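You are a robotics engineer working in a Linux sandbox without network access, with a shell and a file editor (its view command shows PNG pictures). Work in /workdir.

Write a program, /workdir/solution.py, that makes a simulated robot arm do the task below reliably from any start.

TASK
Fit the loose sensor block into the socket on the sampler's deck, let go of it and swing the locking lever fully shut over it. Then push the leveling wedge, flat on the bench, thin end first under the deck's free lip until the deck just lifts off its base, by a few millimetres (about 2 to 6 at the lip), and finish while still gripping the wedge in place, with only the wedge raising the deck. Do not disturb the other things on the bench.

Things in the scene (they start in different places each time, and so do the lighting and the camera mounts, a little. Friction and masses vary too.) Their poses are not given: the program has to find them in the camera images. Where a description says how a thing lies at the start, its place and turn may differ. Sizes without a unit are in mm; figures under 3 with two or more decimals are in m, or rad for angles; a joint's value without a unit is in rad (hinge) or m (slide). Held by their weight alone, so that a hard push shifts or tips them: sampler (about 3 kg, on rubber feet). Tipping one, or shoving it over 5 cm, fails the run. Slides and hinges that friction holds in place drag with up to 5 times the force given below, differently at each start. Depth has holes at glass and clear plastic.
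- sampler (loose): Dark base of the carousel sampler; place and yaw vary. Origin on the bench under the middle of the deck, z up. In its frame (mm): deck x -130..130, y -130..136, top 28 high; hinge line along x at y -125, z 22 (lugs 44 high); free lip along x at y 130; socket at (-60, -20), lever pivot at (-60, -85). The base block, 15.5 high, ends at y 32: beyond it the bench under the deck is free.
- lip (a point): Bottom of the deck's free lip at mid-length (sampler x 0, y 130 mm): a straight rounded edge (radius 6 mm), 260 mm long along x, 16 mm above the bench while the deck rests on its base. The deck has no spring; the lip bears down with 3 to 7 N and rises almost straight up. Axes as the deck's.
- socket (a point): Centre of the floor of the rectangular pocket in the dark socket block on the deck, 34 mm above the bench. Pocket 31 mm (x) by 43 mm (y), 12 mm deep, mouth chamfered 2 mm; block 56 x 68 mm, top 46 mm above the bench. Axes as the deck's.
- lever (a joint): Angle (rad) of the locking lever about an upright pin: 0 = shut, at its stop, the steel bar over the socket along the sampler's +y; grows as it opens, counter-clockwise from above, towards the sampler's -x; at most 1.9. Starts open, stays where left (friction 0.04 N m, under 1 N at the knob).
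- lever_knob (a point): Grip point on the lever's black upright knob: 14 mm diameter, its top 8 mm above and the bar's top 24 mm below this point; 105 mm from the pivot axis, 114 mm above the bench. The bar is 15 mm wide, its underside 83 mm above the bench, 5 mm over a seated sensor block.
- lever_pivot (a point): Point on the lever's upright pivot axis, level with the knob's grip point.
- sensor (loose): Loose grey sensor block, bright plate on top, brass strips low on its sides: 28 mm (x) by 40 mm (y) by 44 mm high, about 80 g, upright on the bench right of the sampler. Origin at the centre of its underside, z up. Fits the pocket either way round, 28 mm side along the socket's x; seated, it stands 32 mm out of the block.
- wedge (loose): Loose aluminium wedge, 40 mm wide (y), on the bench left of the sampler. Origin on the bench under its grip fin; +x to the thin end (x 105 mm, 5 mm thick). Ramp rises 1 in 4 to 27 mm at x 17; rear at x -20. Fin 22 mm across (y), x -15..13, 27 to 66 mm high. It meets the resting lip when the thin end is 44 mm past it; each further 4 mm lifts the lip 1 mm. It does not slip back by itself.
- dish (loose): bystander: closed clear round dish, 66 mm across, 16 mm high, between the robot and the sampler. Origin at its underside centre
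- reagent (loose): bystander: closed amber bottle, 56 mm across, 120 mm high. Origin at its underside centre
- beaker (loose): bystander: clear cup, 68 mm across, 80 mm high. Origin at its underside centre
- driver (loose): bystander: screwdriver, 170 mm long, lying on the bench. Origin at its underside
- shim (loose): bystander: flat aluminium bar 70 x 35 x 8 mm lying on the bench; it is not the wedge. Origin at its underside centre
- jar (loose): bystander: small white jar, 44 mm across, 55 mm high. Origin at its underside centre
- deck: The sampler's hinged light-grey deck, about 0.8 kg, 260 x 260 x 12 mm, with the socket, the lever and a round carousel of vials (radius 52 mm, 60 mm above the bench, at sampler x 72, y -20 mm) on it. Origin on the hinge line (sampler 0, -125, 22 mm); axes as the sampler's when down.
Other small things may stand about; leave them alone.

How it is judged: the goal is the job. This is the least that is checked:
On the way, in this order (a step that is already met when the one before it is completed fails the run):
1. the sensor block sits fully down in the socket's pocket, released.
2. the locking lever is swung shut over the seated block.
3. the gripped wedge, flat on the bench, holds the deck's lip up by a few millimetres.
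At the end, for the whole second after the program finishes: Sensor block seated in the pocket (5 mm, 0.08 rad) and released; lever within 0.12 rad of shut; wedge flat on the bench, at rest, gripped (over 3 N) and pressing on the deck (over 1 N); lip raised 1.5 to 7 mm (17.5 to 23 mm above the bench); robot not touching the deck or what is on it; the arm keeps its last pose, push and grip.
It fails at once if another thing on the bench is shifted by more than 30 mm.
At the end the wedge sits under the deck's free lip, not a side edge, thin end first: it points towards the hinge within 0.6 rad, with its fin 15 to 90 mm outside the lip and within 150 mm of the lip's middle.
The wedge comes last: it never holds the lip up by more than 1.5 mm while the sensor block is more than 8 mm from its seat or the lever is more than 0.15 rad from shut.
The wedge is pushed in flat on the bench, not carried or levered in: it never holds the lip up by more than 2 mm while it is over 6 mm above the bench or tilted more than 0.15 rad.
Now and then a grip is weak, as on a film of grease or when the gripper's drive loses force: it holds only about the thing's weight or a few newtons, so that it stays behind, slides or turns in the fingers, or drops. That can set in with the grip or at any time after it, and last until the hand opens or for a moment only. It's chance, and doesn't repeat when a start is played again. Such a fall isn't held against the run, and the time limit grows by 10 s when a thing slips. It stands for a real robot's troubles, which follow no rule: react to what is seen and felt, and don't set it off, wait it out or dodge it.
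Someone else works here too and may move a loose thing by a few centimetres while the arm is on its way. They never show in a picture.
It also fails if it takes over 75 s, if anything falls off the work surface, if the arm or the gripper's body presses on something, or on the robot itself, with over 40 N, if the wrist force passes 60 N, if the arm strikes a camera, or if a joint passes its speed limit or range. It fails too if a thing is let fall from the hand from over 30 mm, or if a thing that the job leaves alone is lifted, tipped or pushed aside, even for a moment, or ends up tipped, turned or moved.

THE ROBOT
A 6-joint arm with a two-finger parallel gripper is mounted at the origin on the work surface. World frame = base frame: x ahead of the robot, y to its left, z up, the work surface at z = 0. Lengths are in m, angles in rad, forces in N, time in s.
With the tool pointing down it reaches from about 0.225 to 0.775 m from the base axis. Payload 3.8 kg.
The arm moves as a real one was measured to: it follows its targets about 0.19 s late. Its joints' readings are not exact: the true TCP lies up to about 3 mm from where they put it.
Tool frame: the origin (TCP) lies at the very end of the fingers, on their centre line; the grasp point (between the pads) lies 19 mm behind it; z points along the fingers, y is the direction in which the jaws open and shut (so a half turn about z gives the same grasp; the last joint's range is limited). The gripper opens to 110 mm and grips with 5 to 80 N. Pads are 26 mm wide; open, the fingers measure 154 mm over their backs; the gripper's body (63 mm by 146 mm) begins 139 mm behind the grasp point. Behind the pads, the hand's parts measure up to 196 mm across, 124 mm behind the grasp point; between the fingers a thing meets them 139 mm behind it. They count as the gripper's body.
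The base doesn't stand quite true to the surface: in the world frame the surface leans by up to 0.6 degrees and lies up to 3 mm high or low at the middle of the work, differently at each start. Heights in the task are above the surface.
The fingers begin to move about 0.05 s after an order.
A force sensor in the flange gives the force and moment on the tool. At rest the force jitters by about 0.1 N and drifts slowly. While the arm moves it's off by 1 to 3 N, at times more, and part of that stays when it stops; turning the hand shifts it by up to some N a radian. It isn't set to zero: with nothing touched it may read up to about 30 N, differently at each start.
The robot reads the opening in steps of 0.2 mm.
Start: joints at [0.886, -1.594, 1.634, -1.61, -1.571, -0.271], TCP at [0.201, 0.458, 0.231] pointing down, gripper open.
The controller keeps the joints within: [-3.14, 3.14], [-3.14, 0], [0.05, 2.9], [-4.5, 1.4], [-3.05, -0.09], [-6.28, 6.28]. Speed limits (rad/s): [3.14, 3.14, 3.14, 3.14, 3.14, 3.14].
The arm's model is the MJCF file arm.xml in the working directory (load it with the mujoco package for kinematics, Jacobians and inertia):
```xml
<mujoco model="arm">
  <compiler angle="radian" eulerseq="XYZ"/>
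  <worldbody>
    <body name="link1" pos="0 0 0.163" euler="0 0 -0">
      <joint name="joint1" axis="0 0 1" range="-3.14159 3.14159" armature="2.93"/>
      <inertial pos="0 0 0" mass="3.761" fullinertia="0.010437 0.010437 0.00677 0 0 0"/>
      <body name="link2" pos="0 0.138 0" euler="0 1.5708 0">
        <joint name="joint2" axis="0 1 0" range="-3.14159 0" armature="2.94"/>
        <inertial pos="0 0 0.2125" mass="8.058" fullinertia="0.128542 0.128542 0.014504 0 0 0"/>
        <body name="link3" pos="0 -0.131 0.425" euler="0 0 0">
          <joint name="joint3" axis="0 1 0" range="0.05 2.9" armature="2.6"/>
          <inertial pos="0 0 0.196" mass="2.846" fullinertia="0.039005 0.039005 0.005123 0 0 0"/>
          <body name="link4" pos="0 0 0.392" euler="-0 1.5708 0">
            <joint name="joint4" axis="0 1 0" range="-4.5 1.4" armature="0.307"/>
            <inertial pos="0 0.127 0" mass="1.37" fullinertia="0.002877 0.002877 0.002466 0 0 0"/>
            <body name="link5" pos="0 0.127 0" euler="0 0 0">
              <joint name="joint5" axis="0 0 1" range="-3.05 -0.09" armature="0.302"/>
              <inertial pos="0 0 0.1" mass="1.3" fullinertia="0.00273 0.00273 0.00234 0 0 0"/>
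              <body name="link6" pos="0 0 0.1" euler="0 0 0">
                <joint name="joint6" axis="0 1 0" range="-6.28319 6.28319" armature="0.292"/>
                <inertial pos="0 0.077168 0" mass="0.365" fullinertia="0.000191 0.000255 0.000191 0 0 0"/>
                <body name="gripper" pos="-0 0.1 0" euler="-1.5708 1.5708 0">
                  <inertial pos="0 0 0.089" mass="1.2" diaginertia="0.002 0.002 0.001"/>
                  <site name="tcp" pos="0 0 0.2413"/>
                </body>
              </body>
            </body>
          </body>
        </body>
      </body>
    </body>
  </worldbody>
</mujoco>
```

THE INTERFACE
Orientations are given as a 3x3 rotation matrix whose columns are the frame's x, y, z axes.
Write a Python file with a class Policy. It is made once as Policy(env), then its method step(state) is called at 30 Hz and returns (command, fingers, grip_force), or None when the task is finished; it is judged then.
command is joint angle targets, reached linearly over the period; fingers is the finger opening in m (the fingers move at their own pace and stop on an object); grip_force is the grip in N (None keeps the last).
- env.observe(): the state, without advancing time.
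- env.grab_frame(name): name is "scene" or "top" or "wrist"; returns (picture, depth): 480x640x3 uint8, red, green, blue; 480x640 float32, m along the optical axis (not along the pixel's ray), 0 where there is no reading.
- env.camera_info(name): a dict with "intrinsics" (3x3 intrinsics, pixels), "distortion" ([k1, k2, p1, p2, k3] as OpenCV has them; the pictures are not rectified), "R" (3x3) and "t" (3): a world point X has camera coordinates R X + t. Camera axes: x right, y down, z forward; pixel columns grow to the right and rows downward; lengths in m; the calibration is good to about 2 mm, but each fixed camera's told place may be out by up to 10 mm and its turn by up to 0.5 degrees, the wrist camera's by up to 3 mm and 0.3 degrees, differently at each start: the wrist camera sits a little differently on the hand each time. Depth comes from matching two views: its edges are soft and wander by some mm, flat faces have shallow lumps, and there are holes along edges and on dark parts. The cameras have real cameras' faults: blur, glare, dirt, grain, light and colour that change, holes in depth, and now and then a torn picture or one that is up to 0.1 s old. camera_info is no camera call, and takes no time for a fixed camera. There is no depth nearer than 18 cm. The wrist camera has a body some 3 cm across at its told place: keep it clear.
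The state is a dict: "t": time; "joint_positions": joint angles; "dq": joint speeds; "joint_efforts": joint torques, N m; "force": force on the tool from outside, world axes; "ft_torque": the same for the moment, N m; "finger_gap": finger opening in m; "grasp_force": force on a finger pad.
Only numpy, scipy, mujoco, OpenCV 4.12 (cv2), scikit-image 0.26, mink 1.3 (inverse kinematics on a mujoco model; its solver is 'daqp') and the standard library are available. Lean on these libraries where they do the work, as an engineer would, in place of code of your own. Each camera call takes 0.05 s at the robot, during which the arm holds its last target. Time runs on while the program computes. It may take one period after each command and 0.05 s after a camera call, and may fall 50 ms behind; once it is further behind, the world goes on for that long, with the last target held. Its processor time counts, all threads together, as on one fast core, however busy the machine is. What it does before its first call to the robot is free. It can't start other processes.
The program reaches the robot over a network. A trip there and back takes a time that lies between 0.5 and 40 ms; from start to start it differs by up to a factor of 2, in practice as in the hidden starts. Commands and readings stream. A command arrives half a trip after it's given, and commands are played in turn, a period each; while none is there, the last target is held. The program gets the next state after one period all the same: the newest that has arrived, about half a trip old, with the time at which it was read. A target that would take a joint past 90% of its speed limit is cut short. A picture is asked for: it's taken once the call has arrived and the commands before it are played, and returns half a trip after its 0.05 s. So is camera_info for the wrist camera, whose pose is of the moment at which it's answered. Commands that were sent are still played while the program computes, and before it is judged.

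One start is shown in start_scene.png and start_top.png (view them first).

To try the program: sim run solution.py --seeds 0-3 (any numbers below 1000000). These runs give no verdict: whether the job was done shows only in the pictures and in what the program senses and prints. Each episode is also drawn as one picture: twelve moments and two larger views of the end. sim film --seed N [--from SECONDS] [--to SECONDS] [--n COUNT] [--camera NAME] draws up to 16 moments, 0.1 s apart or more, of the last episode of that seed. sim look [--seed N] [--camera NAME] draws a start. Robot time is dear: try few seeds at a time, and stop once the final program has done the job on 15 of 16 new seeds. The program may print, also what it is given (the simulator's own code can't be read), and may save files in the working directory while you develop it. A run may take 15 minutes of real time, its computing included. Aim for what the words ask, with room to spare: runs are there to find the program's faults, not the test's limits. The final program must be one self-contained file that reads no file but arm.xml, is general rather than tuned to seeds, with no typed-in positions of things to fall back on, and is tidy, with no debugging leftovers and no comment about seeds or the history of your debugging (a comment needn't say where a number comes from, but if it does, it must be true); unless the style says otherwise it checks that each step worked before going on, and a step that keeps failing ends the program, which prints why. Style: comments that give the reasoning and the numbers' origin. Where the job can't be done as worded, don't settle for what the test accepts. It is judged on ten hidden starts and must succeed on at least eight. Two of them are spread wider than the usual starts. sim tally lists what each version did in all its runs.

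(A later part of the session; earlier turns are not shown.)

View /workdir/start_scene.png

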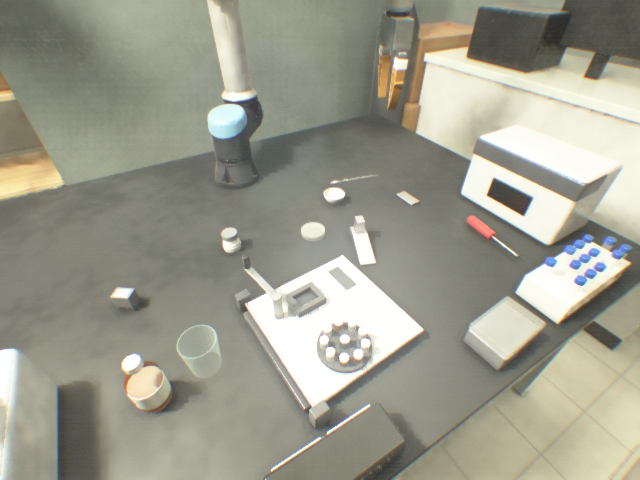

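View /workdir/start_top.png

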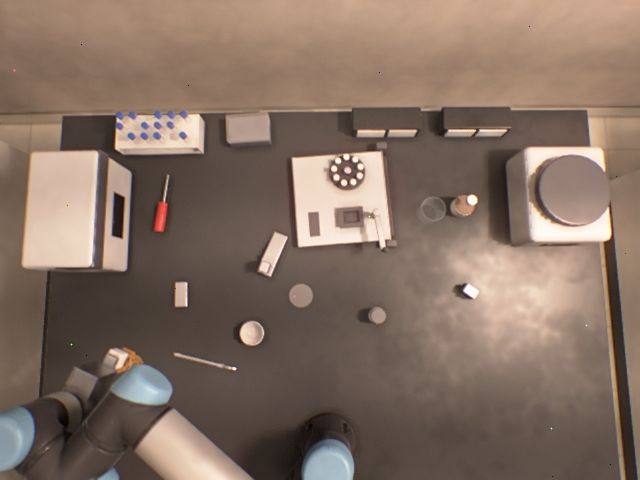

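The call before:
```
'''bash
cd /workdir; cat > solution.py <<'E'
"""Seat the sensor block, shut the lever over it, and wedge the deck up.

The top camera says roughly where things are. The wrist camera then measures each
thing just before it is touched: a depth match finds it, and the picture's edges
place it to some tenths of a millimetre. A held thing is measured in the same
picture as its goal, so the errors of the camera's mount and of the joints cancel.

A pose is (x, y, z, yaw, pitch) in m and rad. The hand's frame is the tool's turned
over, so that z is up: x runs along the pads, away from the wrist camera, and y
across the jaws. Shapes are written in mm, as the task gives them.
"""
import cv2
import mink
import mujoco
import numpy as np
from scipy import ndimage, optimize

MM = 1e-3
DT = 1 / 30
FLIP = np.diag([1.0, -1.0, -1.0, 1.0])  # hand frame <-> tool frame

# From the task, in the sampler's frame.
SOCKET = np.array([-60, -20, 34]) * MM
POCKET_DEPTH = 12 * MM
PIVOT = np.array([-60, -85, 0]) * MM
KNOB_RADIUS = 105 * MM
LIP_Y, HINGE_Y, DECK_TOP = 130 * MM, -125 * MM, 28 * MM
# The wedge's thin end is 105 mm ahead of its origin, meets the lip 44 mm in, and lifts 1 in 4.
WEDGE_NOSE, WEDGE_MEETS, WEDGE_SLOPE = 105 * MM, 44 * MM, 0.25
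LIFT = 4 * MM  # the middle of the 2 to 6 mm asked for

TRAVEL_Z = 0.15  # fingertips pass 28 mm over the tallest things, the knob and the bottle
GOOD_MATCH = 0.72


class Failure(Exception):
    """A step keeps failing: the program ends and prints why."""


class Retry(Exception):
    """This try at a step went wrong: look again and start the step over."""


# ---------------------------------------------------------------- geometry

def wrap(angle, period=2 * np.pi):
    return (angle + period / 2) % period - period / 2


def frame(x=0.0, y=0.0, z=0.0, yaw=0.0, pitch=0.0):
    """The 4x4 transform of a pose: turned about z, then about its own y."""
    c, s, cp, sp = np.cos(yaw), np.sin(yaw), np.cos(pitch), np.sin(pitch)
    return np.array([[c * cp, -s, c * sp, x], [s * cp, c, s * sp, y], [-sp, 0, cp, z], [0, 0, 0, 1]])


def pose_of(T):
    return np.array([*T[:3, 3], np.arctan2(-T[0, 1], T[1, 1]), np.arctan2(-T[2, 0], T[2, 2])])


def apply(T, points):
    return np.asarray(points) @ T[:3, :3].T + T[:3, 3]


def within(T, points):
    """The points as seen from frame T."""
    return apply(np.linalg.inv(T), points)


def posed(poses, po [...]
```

```text
seed 3: ran (47.83 s, 0.21 s of it while the program computed)
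  peaks (forces smoothed over 0.04 s; joint_speed as a share of its limit): {'wrist_N': 11.75, 'joint_speed': 0.7}; upsets: ['sensor was moved 25 mm at 1.9 s']
  printed:
    log data/r_380915.pkl
      0.0 s  DBG top [ 0.581 -0.144  0.     0.033  0.   ] lever 1.44 wedge [0.39476021 0.3462138  0.         6.1858524  0.        ] 0.93 block [ 0.35292412 -0.25199719  0.          0.98743434  0.        ] 0.88
      2.9 s  DBG block [ 0.33947408 -0.2274144   0.          1.09307071  0.        ] 0.91
      2.9 s  DBG room 0.023 0.009
      5.8 s  DBG close [ 0.341  -0.2329  0.     -5.0067  0.    ] 0.89
      8.2 s  DBG grip 0.0272 28.4
      9.0 s  DBG held [ 0.0067 -0.0005 -0.0162  0.     -0.0394] 0.76 gf 28.4
      9.0 s  DBG carry at 0.156
     12.0 s  DBG sampler [ 0.5813 -0.1328  0.      0.0536  0.    ] 0.77
     12.0 s  DBG held [ 0.0056 -0.0009 -0.0163  0.     -0.0294] 0.77 gf 28.4
     14.0 s  DBG held [ 0.0063 -0.0008 -0.0164  0.     -0.0378] 0.77 gf 28.5
     14.0 s  DBG insert True short 0.0124 [-0.9 -0.3  4.5]
     14.0 s  the block stopped on the socket's rim
     15.4 s  DBG sampler [ 0.5813 -0.1323  0.      0.0552  0.    ] 0.79
     15.4 s  DBG held [ 0.0059 -0.0009 -0.0163  0.     -0.0331] 0.77 gf 28.5
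     17.6 s  DBG held [ 0.0073 -0.0008 -0.0161  0.     -0.0583] 0.77 gf 28.5
     17.6 s  DBG insert True short 0.0131 [-2.2  0.5  7.4]
     17.6 s  the block stopped on the socket's rim
     19.0 s  DBG sampler [ 0.5812 -0.1326  0.      0.0556  0.    ] 0.79
     19.0 s  DBG held [ 0.0067 -0.0008 -0.0161  0.     -0.0478] 0.76 gf 28.5
     22.8 s  DBG held [ 0.0062 -0.001  -0.0162  0.     -0.0323] 0.76 gf 28.5
     22.8 s  DBG insert True short 0.0020 [3.1 0.3 5. ]
     25.6 s  DBG sampler [ 0.579  -0.1325  0.      0.0476  0.    ] 0.86
     25.6 s  DBG lever 1.453 0.90
     25.6 s  DBG seated [-0.0008  0.0001  0.0001] 0.93
     25.6 s  the block is seated
     31.8 s  DBG sampler [ 0.5815 -0.1331  0.      0.0503  0.    ] 0.74
     31.8 s  DBG lever -0.003 0.95
     31.8 s  the lever is shut True
     33.2 s  DBG lane -0.00 room 0.117 reach 0.581
     34.8 s  DBG wedge [0.39108085 0.35958689 0.         6.16609891 0.        ] 0.91
     36.2 s  DBG close [0.3913 0.358  0.     6.1659 0.    ] 0.90
     38.1 s  DBG grip 0.0199 50.0
     38.9 s  DBG held [ 5.0000e-04 -2.0000e-04 -3.4700e-02 -3.1416e+00 -5.6000e-03] 0.77 gf 50.0
     38.9 s  DBG carry at 0.071
     41.2 s  DBG held [-1.6000e-03  3.0000e-04 -3.5100e-02  3.1416e+00  4.7000e-03] 0.77 gf 50.0
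     41.2 s  DBG sampler [ 0.5846 -0.1319  0.      0.0497  0.    ] 0.62
     42.9 s  DBG down True rest 0.0002
     42.9 s  DBG held [ 4.0000e-04 -1.0000e-04 -3.4500e-02 -3.1416e+00  3.0000e-04] 0.80 gf 50.0
     42.9 s  DBG sampler [ 0.5846 -0.1319  0.      0.0494  0.    ] 0.61
     42.9 s  DBG local [ 3.0000e-04  2.5520e-01  7.0000e-04 -1.5704e+00 -7.3000e-03] by place -0.0161 lift 0.0000 f [-1.6 -0.1  6.3]
     46.4 s  DBG held [-1.0000e-04 -1.4000e-03 -3.4800e-02 -3.1416e+00  1.7000e-02] 0.65 gf 50.0
     46.4 s  DBG sampler [ 0.5833 -0.1334  0.      0.0508  0.    ] 0.60
     46.4 s  DBG local [ 3.6000e-03  1.7560e-01  3.0000e-04 -1.5714e+00 -5.2000e-03] by place 0.0038 lift 0.0035 f [-0.   5.3  3.7]
     46.4 s  the lip is up by 3.5 mm
     46.4 s  done
seed 4: ran (48.67 s, 0.42 s of it while the program computed)
  peaks (forces smoothed over 0.04 s; joint_speed as a share of its limit): {'wrist_N': 10.45, 'joint_speed': 0.69}
  printed:
    log data/r_633691.pkl
      0.0 s  DBG top [0.641 0.045 0.    6.118 0.   ] lever 1.35 wedge [0.41817395 0.25590383 0.         0.06052641 0.        ] 0.87 block [ 0.59063876 -0.24375643  0.          5.69900357  0.        ] 0.84
      2.9 s  DBG block [ 0.59841462 -0.24021569  0.          1.27267506  0.        ] 0.93
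      2.9 s  DBG room 0.013 0.001
      5.6 s  DBG close [ 0.601  -0.246   0.     -5.0062  0.    ] 0.90
      7.7 s  DBG grip 0.0261 30.0
      8.4 s  DBG held [ 0.0006  0.     -0.0161  0.     -0.0139] 0.76 gf 30.0
      8.4 s  DBG carry at 0.121
     11.5 s  DBG sampler [0.6468 0.0508 0.     6.1343 0.    ] 0.77
     11.5 s  DBG held [ 0.0009 -0.0002 -0.0162  0.     -0.0198] 0.75 gf 30.0
     14.7 s  DBG held [ 0.0006 -0.0002 -0.016   0.     -0.0155] 0.76 gf 30.0
     14.7 s  DBG insert True short 0.0013 [-2.4  0.3  6.8]
     17.3 s  DBG sampler [0.6448 0.0528 0.     6.1356 0.    ] 0.86
     17.3 s  DBG lever 1.448 0.88
     17.3 s  DBG seated [0.002  0.0011 0.0006] 0.93
     17.3 s  the block is seated
     23.9 s  DBG sampler [0.6468 0.0508 0.     6.1367 0.    ] 0.74
     23.9 s  DBG lever -0.010 0.95
     23.9 s  the lever is shut True
     25.4 s  DBG lane -0.02 room 0.064 reach 0.729
     27.4 s  DBG wedge [0.4204202  0.25934644 0.         0.05574031 0.        ] 0.93
     28.9 s  DBG close [0.4211 0.2586 0.     0.0517 0.    ] 0.90
     30.8 s  DBG grip 0.0199 50.0
     31.5 s  DBG held [-1.0000e-04 -5.0000e-04 -3.4900e-02 -3.1416e+00  1.3400e-02] 0.77 gf 50.0
     31.5 s  DBG carry at 0.082
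     34.2 s  DBG held [-7.0000e-04  0.0000e+00 -3.5100e-02  3.1416e+00  2.4400e-02] 0.77 gf 50.0
     34.2 s  DBG sampler [0.6508 0.0507 0.     6.1355 0.    ] 0.61
     35.9 s  DBG down True rest 0.0003
     35.9 s  DBG held [ 8.0000e-04  0.0000e+00 -3.4800e-02  3.1416e+00  3.2000e-03] 0.81 gf 50.0
     35.9 s  DBG sampler [0.6506 0.0507 0.     6.1343 0.    ] 0.61
     35.9 s  DBG local [-2.0100e-02  2.5590e-01  2.0000e-04 -1.5695e+00 -1.6000e-03] by place -0.0162 lift -0.0001 f [-1.7 -0.   6.9]
     38.9 s  DBG held [ 1.6000e-03  8.0000e-04 -3.4200e-02 -3.1416e+00  2.9700e-02] 0.64 gf 50.0
     38.9 s  DBG sampler [0.6486 0.0496 0.     6.1372 0.    ] 0.57
     38.9 s  wedge the deck: the sampler is not where it was
     40.8 s  DBG wedge [0.65898129 0.22819946 0.         2.34149422 0.        ] 0.65
     40.8 s  wedge the deck: the wrist camera does not show the wedge
     43.6 s  DBG top [0.643 0.046 0.    6.126 0.   ] lever 0.03 wedge None 0.75 block [ 0.40029157 -0.20475214  0.         -0.021074    0.        ] 0.80
     43.6 s  wedge the deck: the top camera does not show the wedge
     44.1 s  DBG top [0.642 0.047 0.    6.129 0.   ] lever 0.02 wedge None 0.73 block [ 0.39678477 -0.2061934   0.          1.86166936  0.        ] 0.90
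     44.1 s  wedge the deck: the top camera does not show the wedge
     44.5 s  DBG top [0.642 0.045 0.    6.125 0.   ] lever 0.01 wedge [0.64900634 0.22845299 0.         0.6888821  0.        ] 0.79 block [ 0.3966666  -0.20705434  0.          4.48085335  0.        ] 0.86
     47.3 s  DBG wedge [0.65513533 0.2319168  0.         1.34659104 0.        ] 0.69
     47.3 s  wedge the deck: the wrist camera does not show the wedge
     47.3 s  giving up: could not wedge the deck in 5 tries; the last time the wrist camera does not show the wedge
seed 3 drawn, picture: /workdir/pics/film_13_3.png
seed 4 drawn, picture: /workdir/pics/film_13_4.png
2 run
```

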